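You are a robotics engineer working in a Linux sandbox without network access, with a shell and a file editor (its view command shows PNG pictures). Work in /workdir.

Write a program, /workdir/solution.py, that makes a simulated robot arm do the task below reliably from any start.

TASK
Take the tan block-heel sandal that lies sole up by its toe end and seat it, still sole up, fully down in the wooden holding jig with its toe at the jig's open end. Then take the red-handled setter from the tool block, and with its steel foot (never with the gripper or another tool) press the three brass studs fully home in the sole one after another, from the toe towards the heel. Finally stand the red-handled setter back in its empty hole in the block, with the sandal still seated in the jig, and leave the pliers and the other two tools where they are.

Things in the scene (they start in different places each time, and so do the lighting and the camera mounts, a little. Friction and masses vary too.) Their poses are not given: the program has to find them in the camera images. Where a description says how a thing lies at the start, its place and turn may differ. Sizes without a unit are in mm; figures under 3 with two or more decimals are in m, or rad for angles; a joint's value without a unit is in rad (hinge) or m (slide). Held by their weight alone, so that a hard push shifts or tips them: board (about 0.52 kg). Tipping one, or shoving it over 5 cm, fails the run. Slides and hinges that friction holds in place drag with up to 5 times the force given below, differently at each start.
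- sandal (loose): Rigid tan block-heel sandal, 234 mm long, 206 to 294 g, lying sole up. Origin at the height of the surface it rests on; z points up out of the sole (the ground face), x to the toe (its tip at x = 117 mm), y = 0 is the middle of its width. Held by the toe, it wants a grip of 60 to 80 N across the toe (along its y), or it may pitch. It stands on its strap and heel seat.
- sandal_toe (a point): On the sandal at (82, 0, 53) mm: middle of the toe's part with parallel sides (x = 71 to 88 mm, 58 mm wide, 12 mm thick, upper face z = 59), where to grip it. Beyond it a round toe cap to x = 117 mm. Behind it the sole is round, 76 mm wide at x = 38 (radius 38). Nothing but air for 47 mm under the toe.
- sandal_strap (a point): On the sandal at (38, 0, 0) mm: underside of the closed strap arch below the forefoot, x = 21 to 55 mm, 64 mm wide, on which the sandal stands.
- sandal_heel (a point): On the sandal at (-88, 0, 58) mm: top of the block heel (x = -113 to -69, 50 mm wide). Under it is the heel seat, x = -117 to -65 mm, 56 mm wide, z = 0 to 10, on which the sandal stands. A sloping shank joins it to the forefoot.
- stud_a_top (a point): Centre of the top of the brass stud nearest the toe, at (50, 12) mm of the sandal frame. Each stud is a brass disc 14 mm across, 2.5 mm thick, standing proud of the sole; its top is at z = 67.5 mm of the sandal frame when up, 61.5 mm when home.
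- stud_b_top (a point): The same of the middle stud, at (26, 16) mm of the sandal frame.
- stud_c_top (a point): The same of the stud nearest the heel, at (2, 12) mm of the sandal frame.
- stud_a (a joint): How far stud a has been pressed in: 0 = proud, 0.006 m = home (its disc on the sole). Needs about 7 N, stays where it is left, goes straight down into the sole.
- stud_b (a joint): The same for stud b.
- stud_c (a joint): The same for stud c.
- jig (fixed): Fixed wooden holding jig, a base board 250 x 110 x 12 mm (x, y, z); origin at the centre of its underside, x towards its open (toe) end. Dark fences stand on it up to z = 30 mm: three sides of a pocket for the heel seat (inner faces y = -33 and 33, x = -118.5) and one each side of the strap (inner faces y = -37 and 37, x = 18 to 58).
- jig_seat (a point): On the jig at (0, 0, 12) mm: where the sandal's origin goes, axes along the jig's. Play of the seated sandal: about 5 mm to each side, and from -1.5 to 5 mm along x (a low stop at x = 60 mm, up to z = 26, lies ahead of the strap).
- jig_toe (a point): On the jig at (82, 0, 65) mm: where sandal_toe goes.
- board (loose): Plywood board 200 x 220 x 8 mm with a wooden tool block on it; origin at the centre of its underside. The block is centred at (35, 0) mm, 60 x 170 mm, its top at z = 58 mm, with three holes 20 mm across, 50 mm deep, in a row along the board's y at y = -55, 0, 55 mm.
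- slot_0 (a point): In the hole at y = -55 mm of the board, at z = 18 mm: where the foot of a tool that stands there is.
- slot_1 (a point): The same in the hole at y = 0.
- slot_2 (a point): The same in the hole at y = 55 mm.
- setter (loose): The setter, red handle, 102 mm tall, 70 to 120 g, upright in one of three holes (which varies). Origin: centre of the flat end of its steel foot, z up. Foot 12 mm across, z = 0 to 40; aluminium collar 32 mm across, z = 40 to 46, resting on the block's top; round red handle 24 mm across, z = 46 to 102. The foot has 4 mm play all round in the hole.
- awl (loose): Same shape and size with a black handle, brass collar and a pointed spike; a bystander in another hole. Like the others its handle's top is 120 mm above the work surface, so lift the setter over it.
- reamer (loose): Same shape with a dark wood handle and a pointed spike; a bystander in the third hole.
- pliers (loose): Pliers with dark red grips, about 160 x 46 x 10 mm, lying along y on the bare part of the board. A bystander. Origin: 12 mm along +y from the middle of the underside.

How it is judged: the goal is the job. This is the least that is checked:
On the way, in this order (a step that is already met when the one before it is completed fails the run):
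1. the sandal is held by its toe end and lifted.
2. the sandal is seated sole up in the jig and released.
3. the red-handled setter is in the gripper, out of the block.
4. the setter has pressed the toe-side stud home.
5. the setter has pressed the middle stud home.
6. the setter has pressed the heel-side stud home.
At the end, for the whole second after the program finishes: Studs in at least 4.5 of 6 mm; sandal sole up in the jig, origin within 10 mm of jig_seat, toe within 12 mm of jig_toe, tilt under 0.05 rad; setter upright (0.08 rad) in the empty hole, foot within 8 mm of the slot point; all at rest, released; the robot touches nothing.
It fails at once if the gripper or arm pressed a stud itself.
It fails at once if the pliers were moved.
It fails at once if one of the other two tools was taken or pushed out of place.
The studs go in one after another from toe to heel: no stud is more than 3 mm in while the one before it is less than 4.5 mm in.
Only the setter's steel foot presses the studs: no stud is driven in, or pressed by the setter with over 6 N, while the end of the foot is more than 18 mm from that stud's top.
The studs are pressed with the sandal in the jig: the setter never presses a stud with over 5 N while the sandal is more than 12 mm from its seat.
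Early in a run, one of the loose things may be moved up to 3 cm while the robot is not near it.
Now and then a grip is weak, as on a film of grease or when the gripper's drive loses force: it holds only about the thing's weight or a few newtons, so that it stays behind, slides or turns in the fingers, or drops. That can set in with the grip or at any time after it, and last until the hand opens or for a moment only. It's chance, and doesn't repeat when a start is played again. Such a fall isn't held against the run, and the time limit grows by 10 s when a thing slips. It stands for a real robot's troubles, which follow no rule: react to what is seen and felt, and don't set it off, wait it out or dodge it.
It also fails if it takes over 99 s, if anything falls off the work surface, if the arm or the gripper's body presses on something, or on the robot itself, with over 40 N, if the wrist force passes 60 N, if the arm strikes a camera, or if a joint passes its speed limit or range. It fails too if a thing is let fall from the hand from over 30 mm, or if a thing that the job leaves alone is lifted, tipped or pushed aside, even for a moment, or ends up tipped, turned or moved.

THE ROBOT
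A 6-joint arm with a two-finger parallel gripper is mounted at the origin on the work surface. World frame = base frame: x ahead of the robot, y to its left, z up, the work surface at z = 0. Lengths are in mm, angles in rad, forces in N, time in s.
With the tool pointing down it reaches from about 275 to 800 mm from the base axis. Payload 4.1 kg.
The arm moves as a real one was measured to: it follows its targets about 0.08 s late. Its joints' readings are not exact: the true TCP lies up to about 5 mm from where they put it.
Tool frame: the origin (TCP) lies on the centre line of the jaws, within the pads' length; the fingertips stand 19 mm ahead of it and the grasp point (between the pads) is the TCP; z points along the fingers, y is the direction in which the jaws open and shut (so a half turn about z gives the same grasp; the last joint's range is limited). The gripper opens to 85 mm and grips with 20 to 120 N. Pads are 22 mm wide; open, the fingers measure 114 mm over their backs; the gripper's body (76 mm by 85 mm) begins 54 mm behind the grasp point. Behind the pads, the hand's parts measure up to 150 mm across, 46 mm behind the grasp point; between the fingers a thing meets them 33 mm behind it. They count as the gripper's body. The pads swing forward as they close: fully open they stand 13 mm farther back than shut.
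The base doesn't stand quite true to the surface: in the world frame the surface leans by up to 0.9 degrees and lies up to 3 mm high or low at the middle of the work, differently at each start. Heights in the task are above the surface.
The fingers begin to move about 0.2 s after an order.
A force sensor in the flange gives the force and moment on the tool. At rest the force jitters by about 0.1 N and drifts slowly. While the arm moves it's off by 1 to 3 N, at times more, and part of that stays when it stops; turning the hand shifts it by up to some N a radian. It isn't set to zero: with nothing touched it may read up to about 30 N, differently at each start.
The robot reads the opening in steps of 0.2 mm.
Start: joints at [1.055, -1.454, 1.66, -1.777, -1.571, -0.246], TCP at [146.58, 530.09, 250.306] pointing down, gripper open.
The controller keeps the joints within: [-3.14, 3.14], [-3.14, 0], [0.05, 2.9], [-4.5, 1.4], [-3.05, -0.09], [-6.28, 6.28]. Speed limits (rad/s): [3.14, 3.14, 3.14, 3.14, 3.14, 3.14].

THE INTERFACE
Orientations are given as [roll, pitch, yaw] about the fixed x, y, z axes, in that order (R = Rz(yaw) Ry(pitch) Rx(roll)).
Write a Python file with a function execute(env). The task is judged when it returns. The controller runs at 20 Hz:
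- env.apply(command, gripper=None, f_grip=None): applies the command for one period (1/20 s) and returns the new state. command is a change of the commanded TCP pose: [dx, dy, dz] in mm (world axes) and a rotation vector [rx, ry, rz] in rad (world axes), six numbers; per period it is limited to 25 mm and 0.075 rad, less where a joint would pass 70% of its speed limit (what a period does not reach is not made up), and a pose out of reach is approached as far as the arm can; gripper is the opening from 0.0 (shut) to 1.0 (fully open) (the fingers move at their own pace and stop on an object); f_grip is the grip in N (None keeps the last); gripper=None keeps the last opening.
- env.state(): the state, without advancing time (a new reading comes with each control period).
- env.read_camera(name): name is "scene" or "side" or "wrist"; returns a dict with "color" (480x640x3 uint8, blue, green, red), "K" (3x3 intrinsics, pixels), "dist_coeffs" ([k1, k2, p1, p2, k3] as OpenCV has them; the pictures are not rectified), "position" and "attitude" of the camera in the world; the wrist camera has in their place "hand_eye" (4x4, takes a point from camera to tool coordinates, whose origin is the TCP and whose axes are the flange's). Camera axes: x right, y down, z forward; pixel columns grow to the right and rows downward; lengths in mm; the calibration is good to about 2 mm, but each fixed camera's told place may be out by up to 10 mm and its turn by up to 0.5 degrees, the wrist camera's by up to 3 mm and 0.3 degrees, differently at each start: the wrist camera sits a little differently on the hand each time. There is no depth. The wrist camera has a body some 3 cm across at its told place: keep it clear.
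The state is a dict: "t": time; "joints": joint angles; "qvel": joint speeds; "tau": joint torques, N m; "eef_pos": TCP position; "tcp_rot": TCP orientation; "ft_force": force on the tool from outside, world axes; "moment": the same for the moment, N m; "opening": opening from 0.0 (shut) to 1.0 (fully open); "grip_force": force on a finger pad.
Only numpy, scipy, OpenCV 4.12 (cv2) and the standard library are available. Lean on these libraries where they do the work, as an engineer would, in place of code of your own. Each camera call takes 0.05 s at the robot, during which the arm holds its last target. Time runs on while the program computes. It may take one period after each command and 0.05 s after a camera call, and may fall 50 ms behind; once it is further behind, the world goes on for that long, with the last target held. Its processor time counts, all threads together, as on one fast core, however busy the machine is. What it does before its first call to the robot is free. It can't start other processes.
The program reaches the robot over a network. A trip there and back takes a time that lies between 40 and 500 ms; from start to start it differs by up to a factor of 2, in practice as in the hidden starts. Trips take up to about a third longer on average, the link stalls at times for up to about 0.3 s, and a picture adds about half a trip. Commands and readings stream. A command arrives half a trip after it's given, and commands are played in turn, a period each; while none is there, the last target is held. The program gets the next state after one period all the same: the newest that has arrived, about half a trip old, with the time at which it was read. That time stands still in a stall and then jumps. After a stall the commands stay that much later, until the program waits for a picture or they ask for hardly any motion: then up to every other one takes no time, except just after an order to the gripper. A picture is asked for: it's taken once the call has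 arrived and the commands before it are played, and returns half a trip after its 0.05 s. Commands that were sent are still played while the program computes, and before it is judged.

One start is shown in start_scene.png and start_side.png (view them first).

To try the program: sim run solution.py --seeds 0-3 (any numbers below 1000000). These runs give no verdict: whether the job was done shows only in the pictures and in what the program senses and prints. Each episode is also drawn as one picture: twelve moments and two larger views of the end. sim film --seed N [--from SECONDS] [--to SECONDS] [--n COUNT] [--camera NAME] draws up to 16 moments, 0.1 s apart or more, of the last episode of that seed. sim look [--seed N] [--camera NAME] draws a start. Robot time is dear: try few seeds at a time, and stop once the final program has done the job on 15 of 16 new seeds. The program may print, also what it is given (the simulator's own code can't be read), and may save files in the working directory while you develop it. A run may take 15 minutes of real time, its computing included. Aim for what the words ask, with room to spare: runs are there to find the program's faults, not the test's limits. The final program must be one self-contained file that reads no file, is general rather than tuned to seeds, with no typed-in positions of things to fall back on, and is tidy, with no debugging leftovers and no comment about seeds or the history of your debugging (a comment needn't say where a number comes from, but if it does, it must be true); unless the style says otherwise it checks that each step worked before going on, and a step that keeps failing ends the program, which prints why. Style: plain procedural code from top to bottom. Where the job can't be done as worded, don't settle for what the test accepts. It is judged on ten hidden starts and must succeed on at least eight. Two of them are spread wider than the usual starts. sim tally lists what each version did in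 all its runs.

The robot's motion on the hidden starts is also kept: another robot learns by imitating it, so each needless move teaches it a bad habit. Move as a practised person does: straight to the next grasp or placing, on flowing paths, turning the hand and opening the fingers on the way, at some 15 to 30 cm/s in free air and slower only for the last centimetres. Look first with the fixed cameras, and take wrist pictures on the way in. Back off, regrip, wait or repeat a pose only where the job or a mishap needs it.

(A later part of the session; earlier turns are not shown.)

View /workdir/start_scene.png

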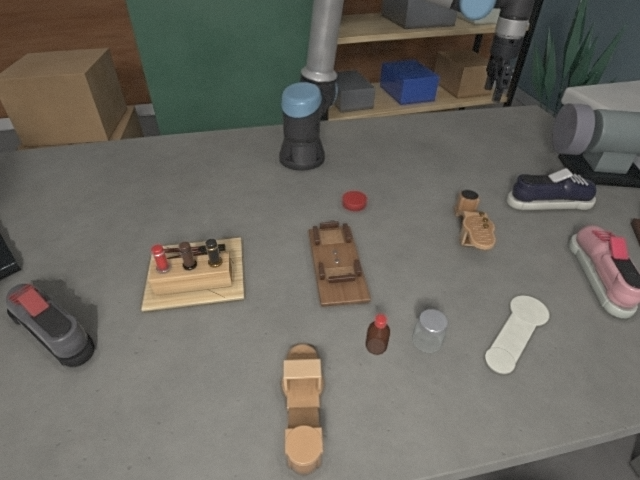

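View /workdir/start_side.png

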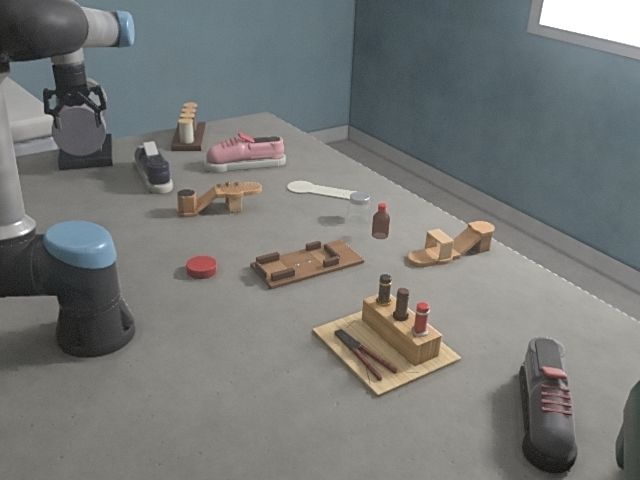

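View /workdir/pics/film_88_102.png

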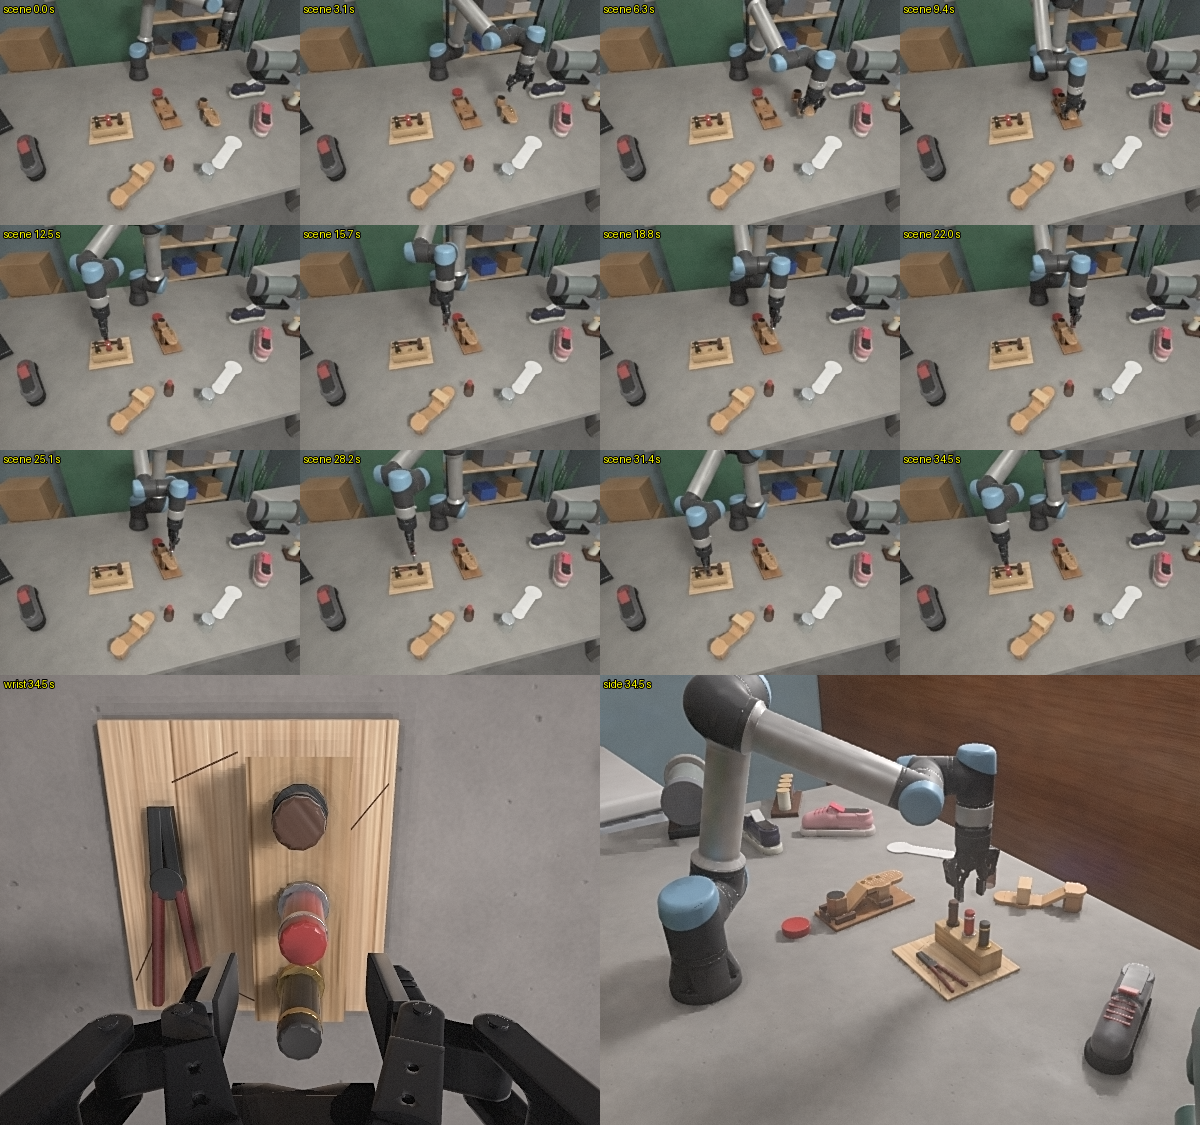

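```bash
cd /workdir; sim film --seed 102 --from 16.4 --to 27.4 --n 12 --camera wrist; sim run solution.py --seeds 104-109
```

```text
picture: /workdir/pics/part_3_102.png
seed 104: ran (26.96 s, 0.47 s of it while the program computed)
  peaks (forces smoothed over 0.04 s; joint_speed as a share of its limit): {'wrist_N': 25.61, 'joint_speed': 0.5}
  printed:
    Done: the sandal is seated, its studs are home and the setter is back in its hole.
seed 105: ran (28.12 s, 0.59 s of it while the program computed)
  peaks (forces smoothed over 0.04 s; joint_speed as a share of its limit): {'wrist_N': 26.31, 'joint_speed': 0.27}
  printed:
    Done: the sandal is seated, its studs are home and the setter is back in its hole.
seed 106: ran (34.22 s, 0.79 s of it while the program computed)
  peaks (forces smoothed over 0.04 s; joint_speed as a share of its limit): {'wrist_N': 25.81, 'joint_speed': 0.22}
  printed:
    Done: the sandal is seated, its studs are home and the setter is back in its hole.
seed 107: ran (33.32 s, 0.85 s of it while the program computed)
  peaks (forces smoothed over 0.04 s; joint_speed as a share of its limit): {'wrist_N': 25.79, 'joint_speed': 0.46}
  printed:
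    The sandal slipped or is not seated: looking for it again.
    Done: the sandal is seated, its studs are home and the setter is back in its hole.
seed 108: ran (28.51 s, 0.64 s of it while the program computed)
  peaks (forces smoothed over 0.04 s; joint_speed as a share of its limit): {'wrist_N': 27.13, 'joint_speed': 0.51}
  printed:
    Done: the sandal is seated, its studs are home and the setter is back in its hole.
seed 109: ran (28.82 s, 0.71 s of it while the program computed)
  peaks (forces smoothed over 0.04 s; joint_speed as a share of its limit): {'wrist_N': 39.49, 'joint_speed': 0.28}
  printed:
    Done: the sandal is seated, its studs are home and the setter is back in its hole.
seed 104 drawn, picture: /workdir/pics/film_94_104.png
seed 105 drawn, picture: /workdir/pics/film_94_105.png
seed 106 drawn, picture: /workdir/pics/film_94_106.png
seed 107 drawn, picture: /workdir/pics/film_94_107.png
seed 108 drawn, picture: /workdir/pics/film_94_108.png
seed 109 drawn, picture: /workdir/pics/film_94_109.png
6 run
```

View /workdir/pics/part_3_102.png

```bash
cd /workdir; sim film --seed 107 --from 4 --to 15 --n 16 --camera wrist
```

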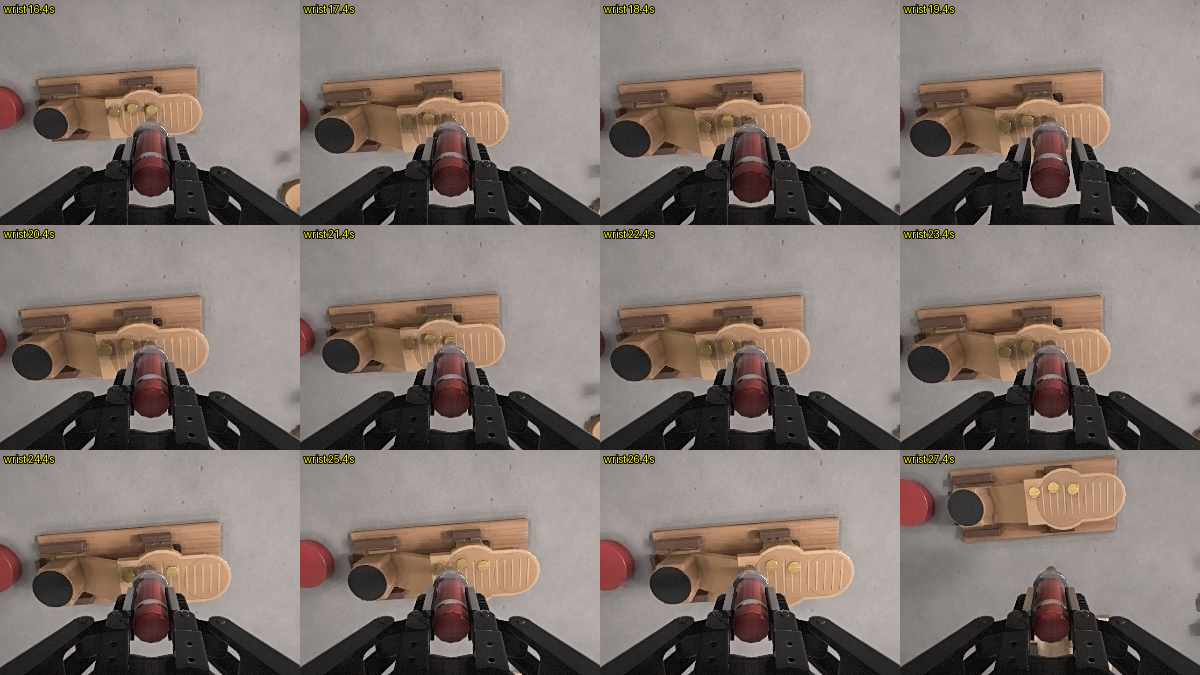

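```text
picture: /workdir/pics/part_4_107.png
```

View /workdir/pics/part_4_107.png

```bash
cd /workdir; sim run solution.py --seeds 110-115
```

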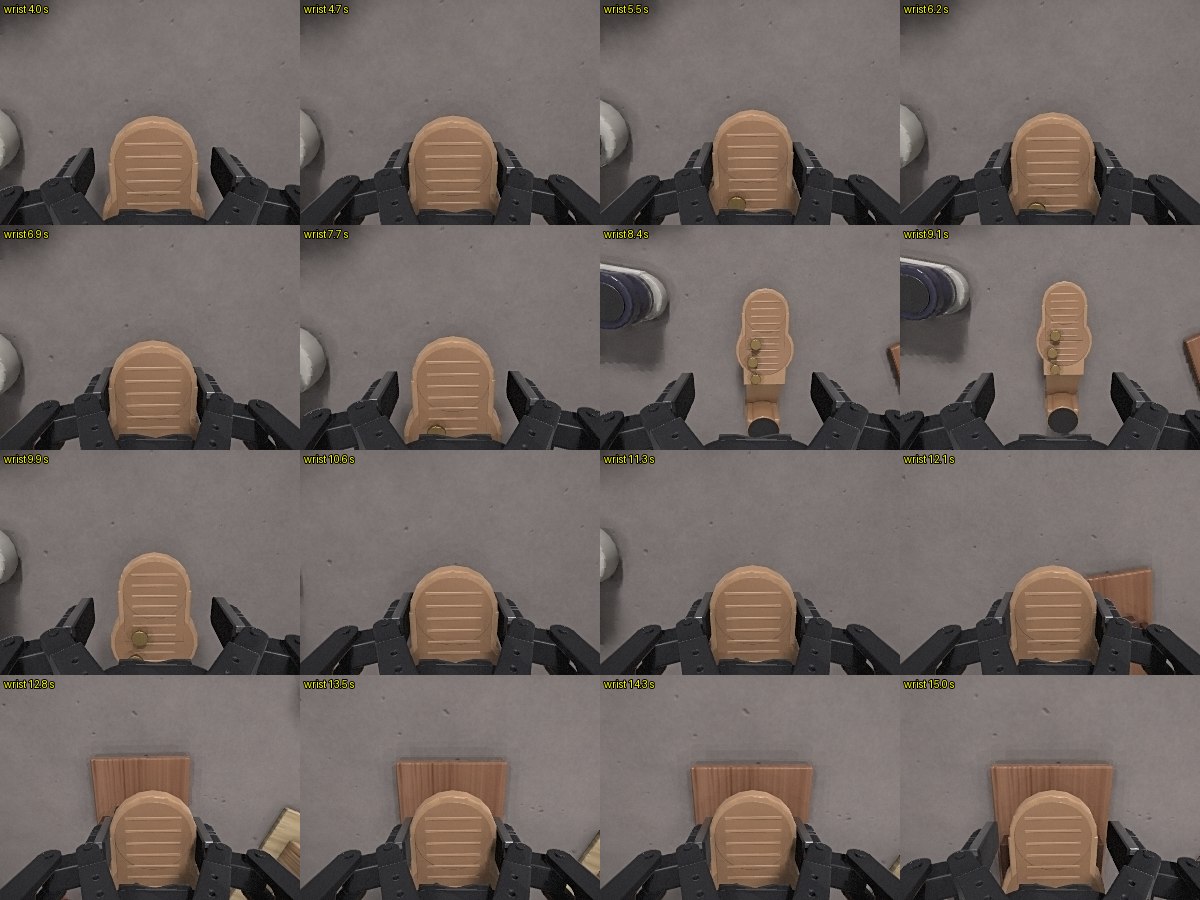

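```text
seed 110: ran (35.16 s, 1.0 s of it while the program computed)
  peaks (forces smoothed over 0.04 s; joint_speed as a share of its limit): {'wrist_N': 25.59, 'joint_speed': 0.45}
  printed:
    The sandal slipped or is not seated: looking for it again.
    Done: the sandal is seated, its studs are home and the setter is back in its hole.
seed 111: ran (29.06 s, 0.69 s of it while the program computed)
  peaks (forces smoothed over 0.04 s; joint_speed as a share of its limit): {'wrist_N': 25.99, 'joint_speed': 0.56}
  printed:
    Done: the sandal is seated, its studs are home and the setter is back in its hole.
seed 112: ran (28.69 s, 0.6 s of it while the program computed)
  peaks (forces smoothed over 0.04 s; joint_speed as a share of its limit): {'wrist_N': 27.03, 'joint_speed': 0.29}
  printed:
    Done: the sandal is seated, its studs are home and the setter is back in its hole.
seed 113: ran (36.28 s, 0.97 s of it while the program computed)
  peaks (forces smoothed over 0.04 s; joint_speed as a share of its limit): {'wrist_N': 26.81, 'joint_speed': 0.18}
  printed:
    The sandal slipped or is not seated: looking for it again.
    Done: the sandal is seated, its studs are home and the setter is back in its hole.
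seed 114: ran (28.36 s, 0.59 s of it while the program computed)
  peaks (forces smoothed over 0.04 s; joint_speed as a share of its limit): {'wrist_N': 25.74, 'joint_speed': 0.52}
  printed:
    Done: the sandal is seated, its studs are home and the setter is back in its hole.
seed 115: ran (29.02 s, 0.5 s of it while the program computed)
  peaks (forces smoothed over 0.04 s; joint_speed as a share of its limit): {'wrist_N': 28.58, 'joint_speed': 0.47}
  printed:
    Done: the sandal is seated, its studs are home and the setter is back in its hole.
seed 110 drawn, picture: /workdir/pics/film_100_110.png
seed 111 drawn, picture: /workdir/pics/film_100_111.png
seed 112 drawn, picture: /workdir/pics/film_100_112.png
seed 113 drawn, picture: /workdir/pics/film_100_113.png
seed 114 drawn, picture: /workdir/pics/film_100_114.png
seed 115 drawn, picture: /workdir/pics/film_100_115.png
6 run
```

```bash
cd /workdir; a=$(sim film --seed 110 --from 4 --to 12.4 --n 8 --camera wrist | cut -d' ' -f2); b=$(sim film --seed 113 --from 4 --to 12.4 --n 8 --camera wrist| cut -d' ' -f2); c=$(sim film --seed 106 --from 3 --to 33 --n 16 --camera wrist| cut -d' ' -f2); python3 - $a $b $c <<'E'
import cv2,sys,glob,numpy as np
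cv2.imwrite('v2.png',np.vstack([cv2.imread(p) for p in sys.argv[1:]]))
t=[]
for s in range(100,116):
    im=cv2.imread(glob.glob(f'pics/film_*_{s}.png')[0]); side=im[675+130:675+370,600+130:600+500]; w=im[675:675+400,80:480]
    x=np.hstack([cv2.resize(side,(462,300)),cv2.resize(w,(300,300))]); cv2.putText(x,str(s),(5,25),0,.8,(0,255,255),2); t.append(x)
t+= [t[0]*0]*2
cv2.imwrite('v.png',np.vstack([np.hstack(t[i:i+3]) for i in range(0,18,3)]))
E
sim tally | tail -4
```

View /workdir/v.png

View /workdir/v2.png

```text
version 23, devrun.py: 1 runs, on seeds 24; peak wrist force 26 N, highest fall 65 mm, largest shift of a thing to be left alone 0 mm
version 24, devrun.py: 1 runs, on seeds 25; peak wrist force 46 N, highest fall 0 mm, largest shift of a thing to be left alone 0 mm
version 25, devrun.py: 1 runs, on seeds 25; peak wrist force 39 N, highest fall 2 mm, largest shift of a thing to be left alone 0 mm
version 26, solution.py as it stands: 16 runs, on seeds 100-115; peak wrist force 40 N, highest fall 0 mm, largest shift of a thing to be left alone 0 mm
```

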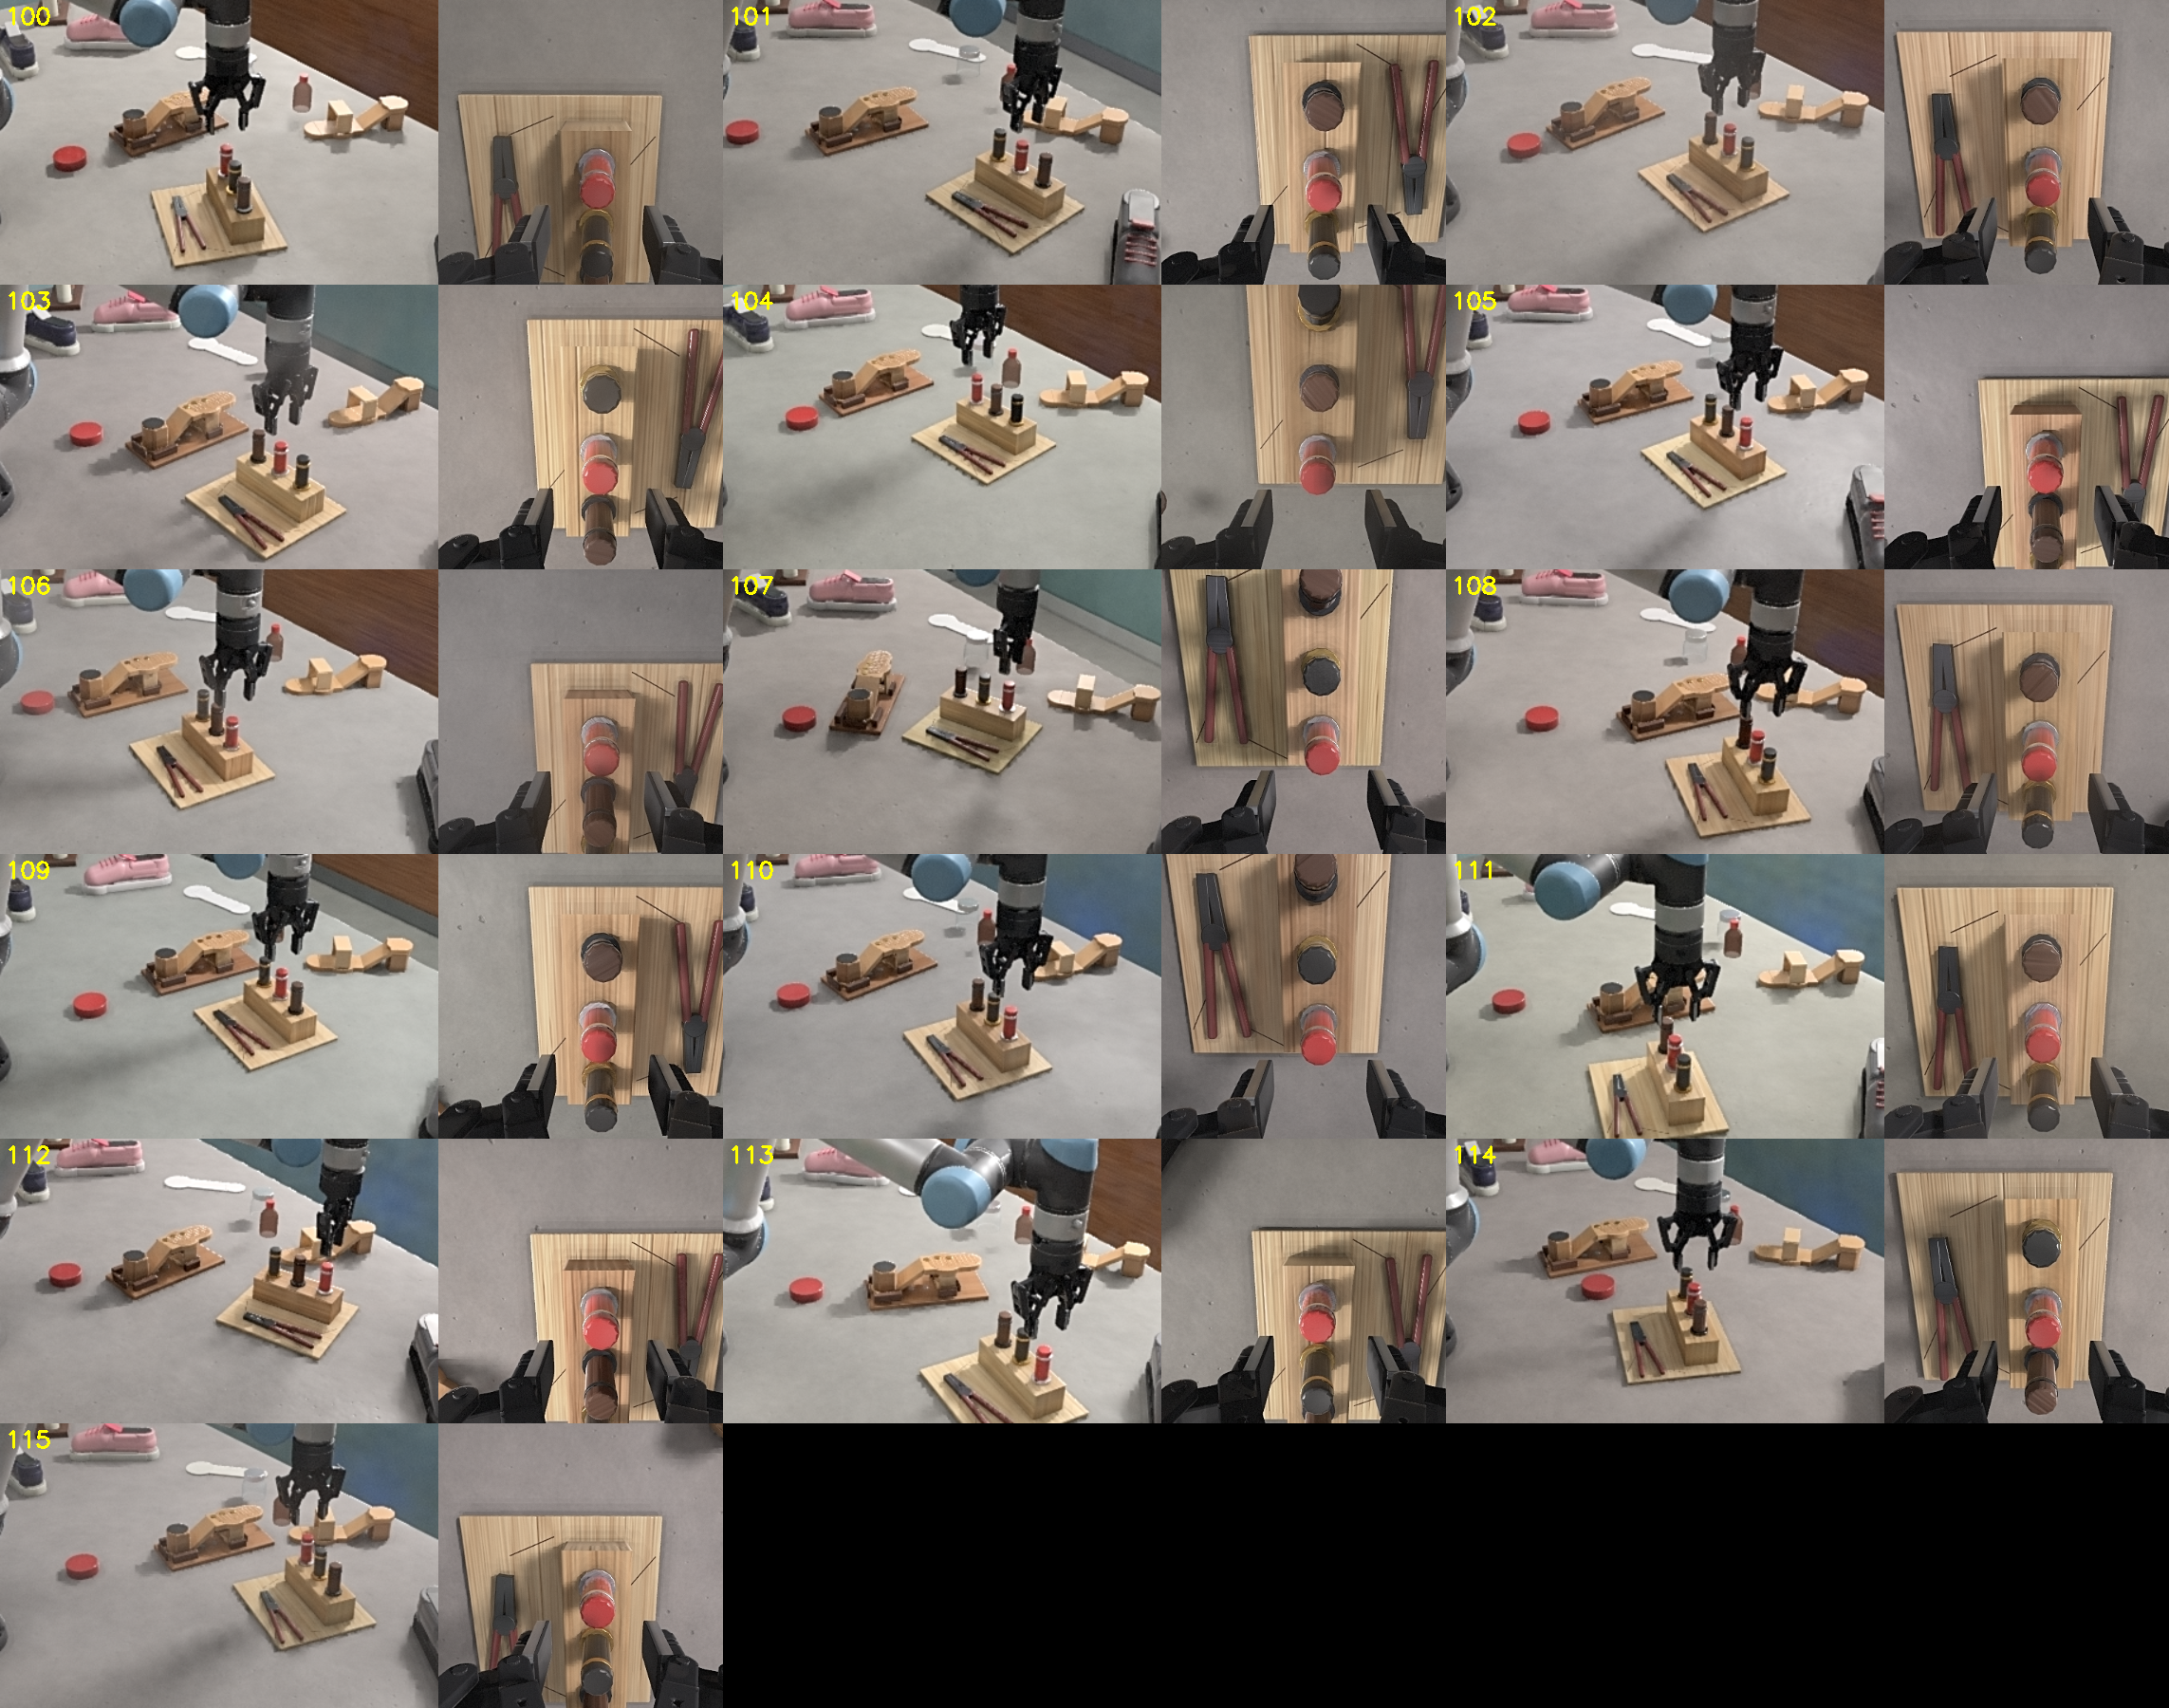

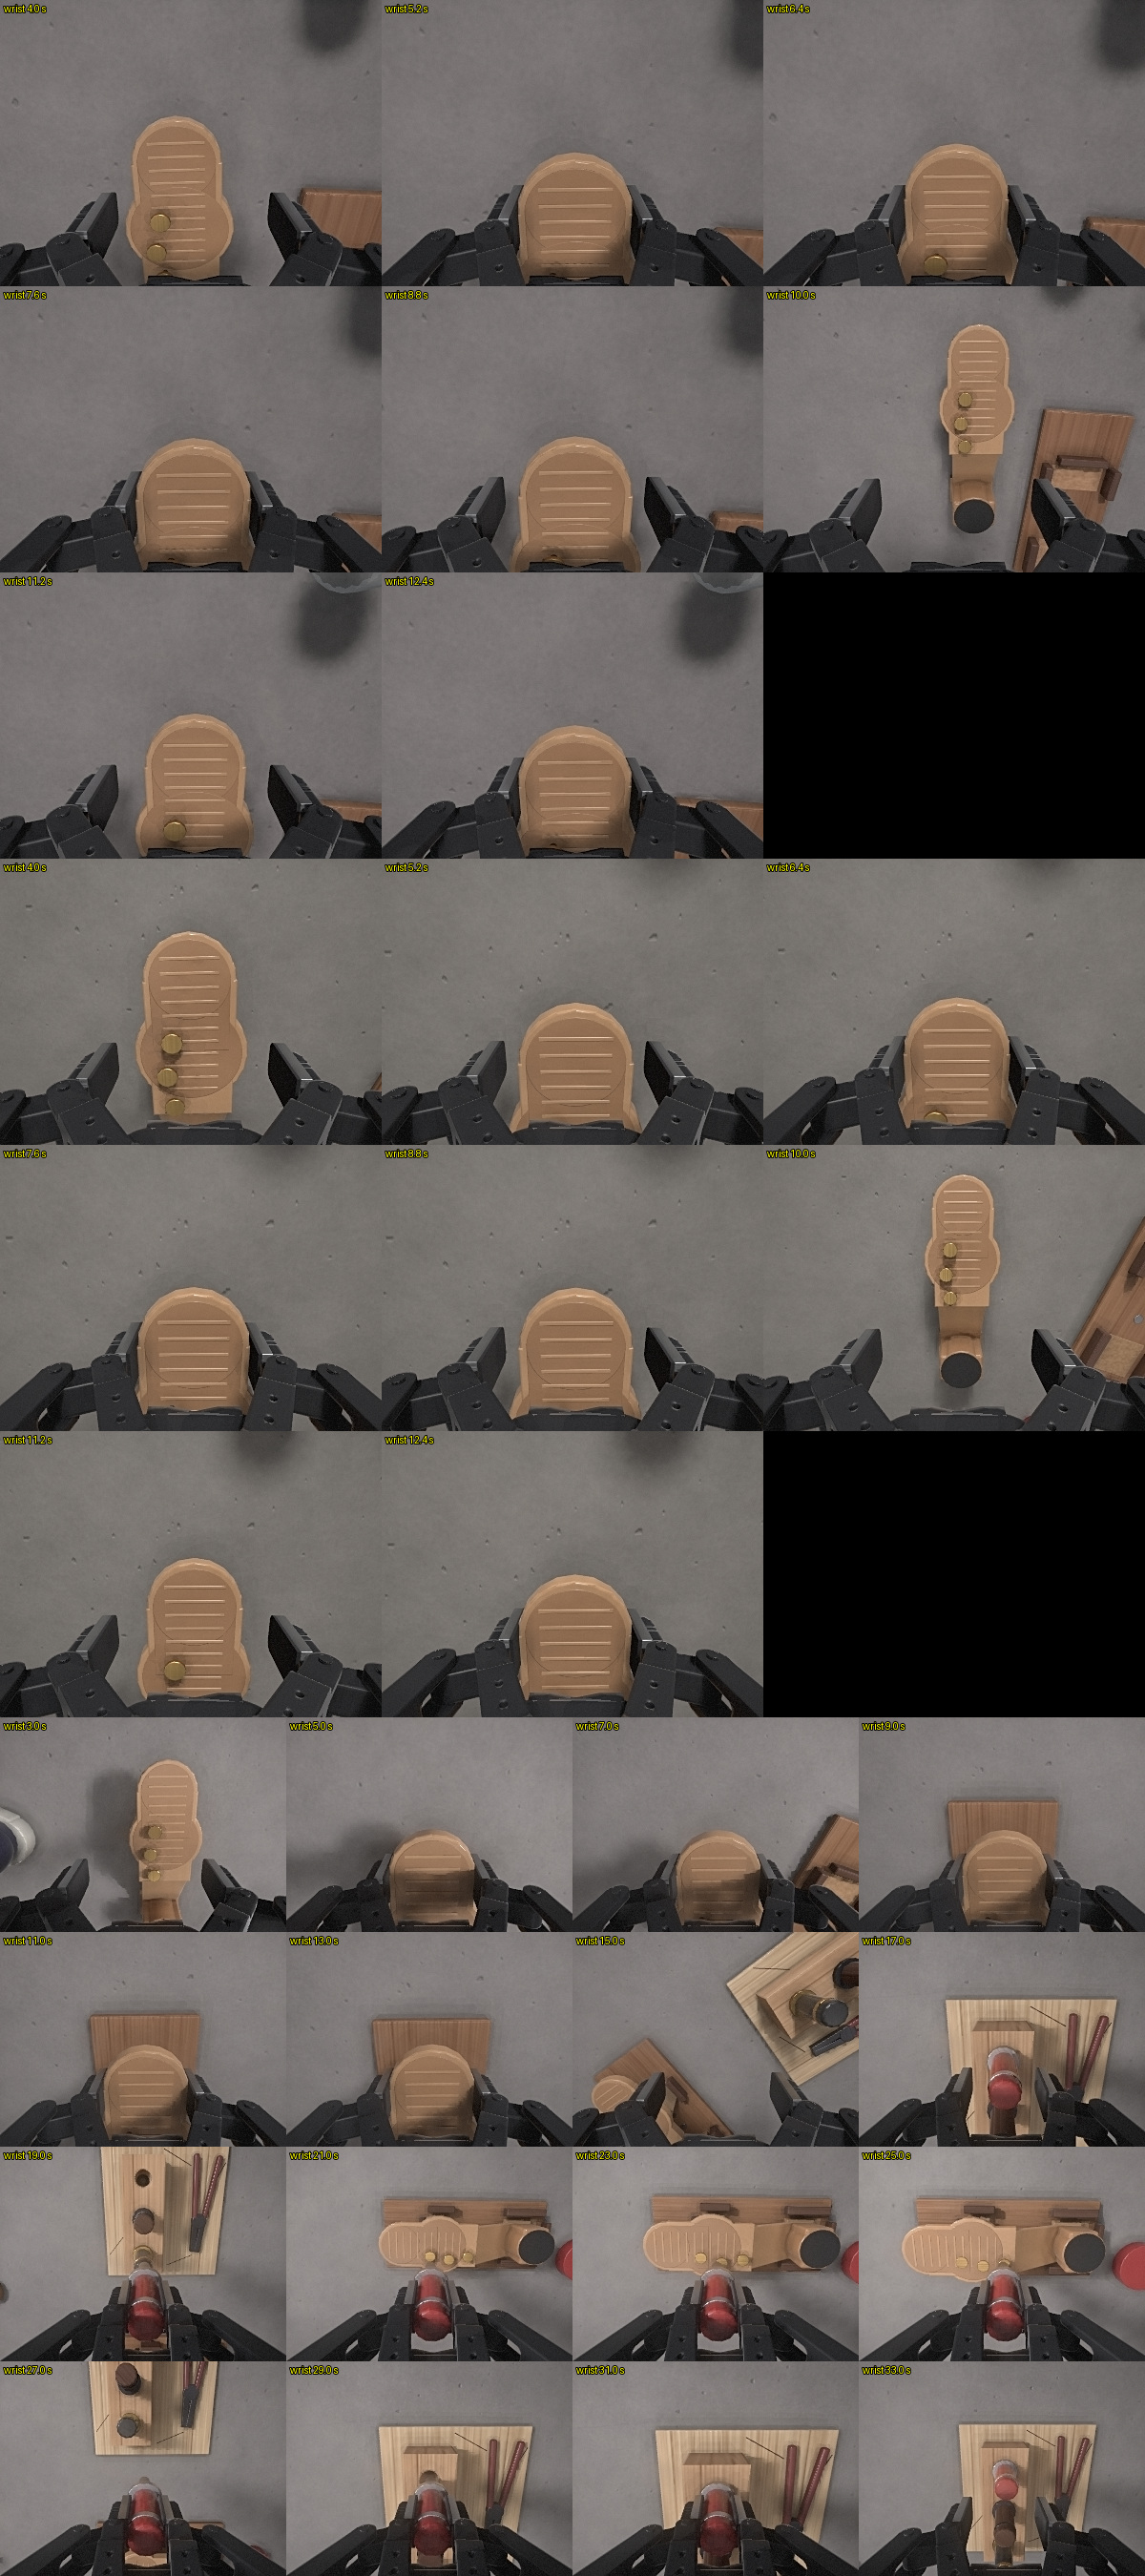

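```bash
cd /workdir; a=$(sim film --seed 106 --from 7.6 --to 13.6 --n 16 --camera wrist| cut -d' ' -f2); cp $a v.png; sim tally | cut -c1-170 | sed -n '12,26p'; python3 -m py_compile solution.py; grep -c "DBG\|open(" solution.py
```

View /workdir/v.png

```text
version 25, devrun.py: 1 runs, on seeds 25; peak wrist force 39 N, highest fall 2 mm, largest shift of a thing to be left alone 0 mm
version 26, solution.py as it stands: 16 runs, on seeds 100-115; peak wrist force 40 N, highest fall 0 mm, largest shift of a thing to be left alone 0 mm
0
```

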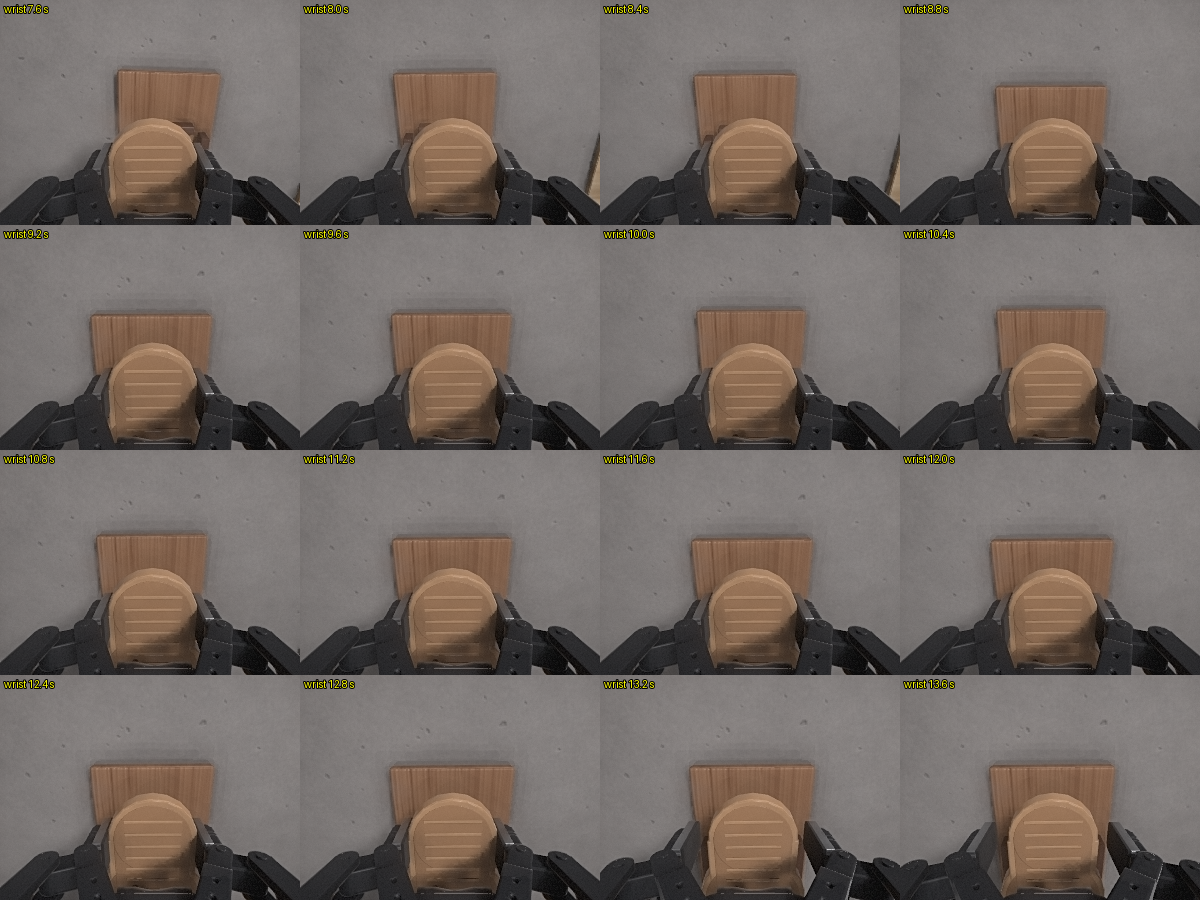

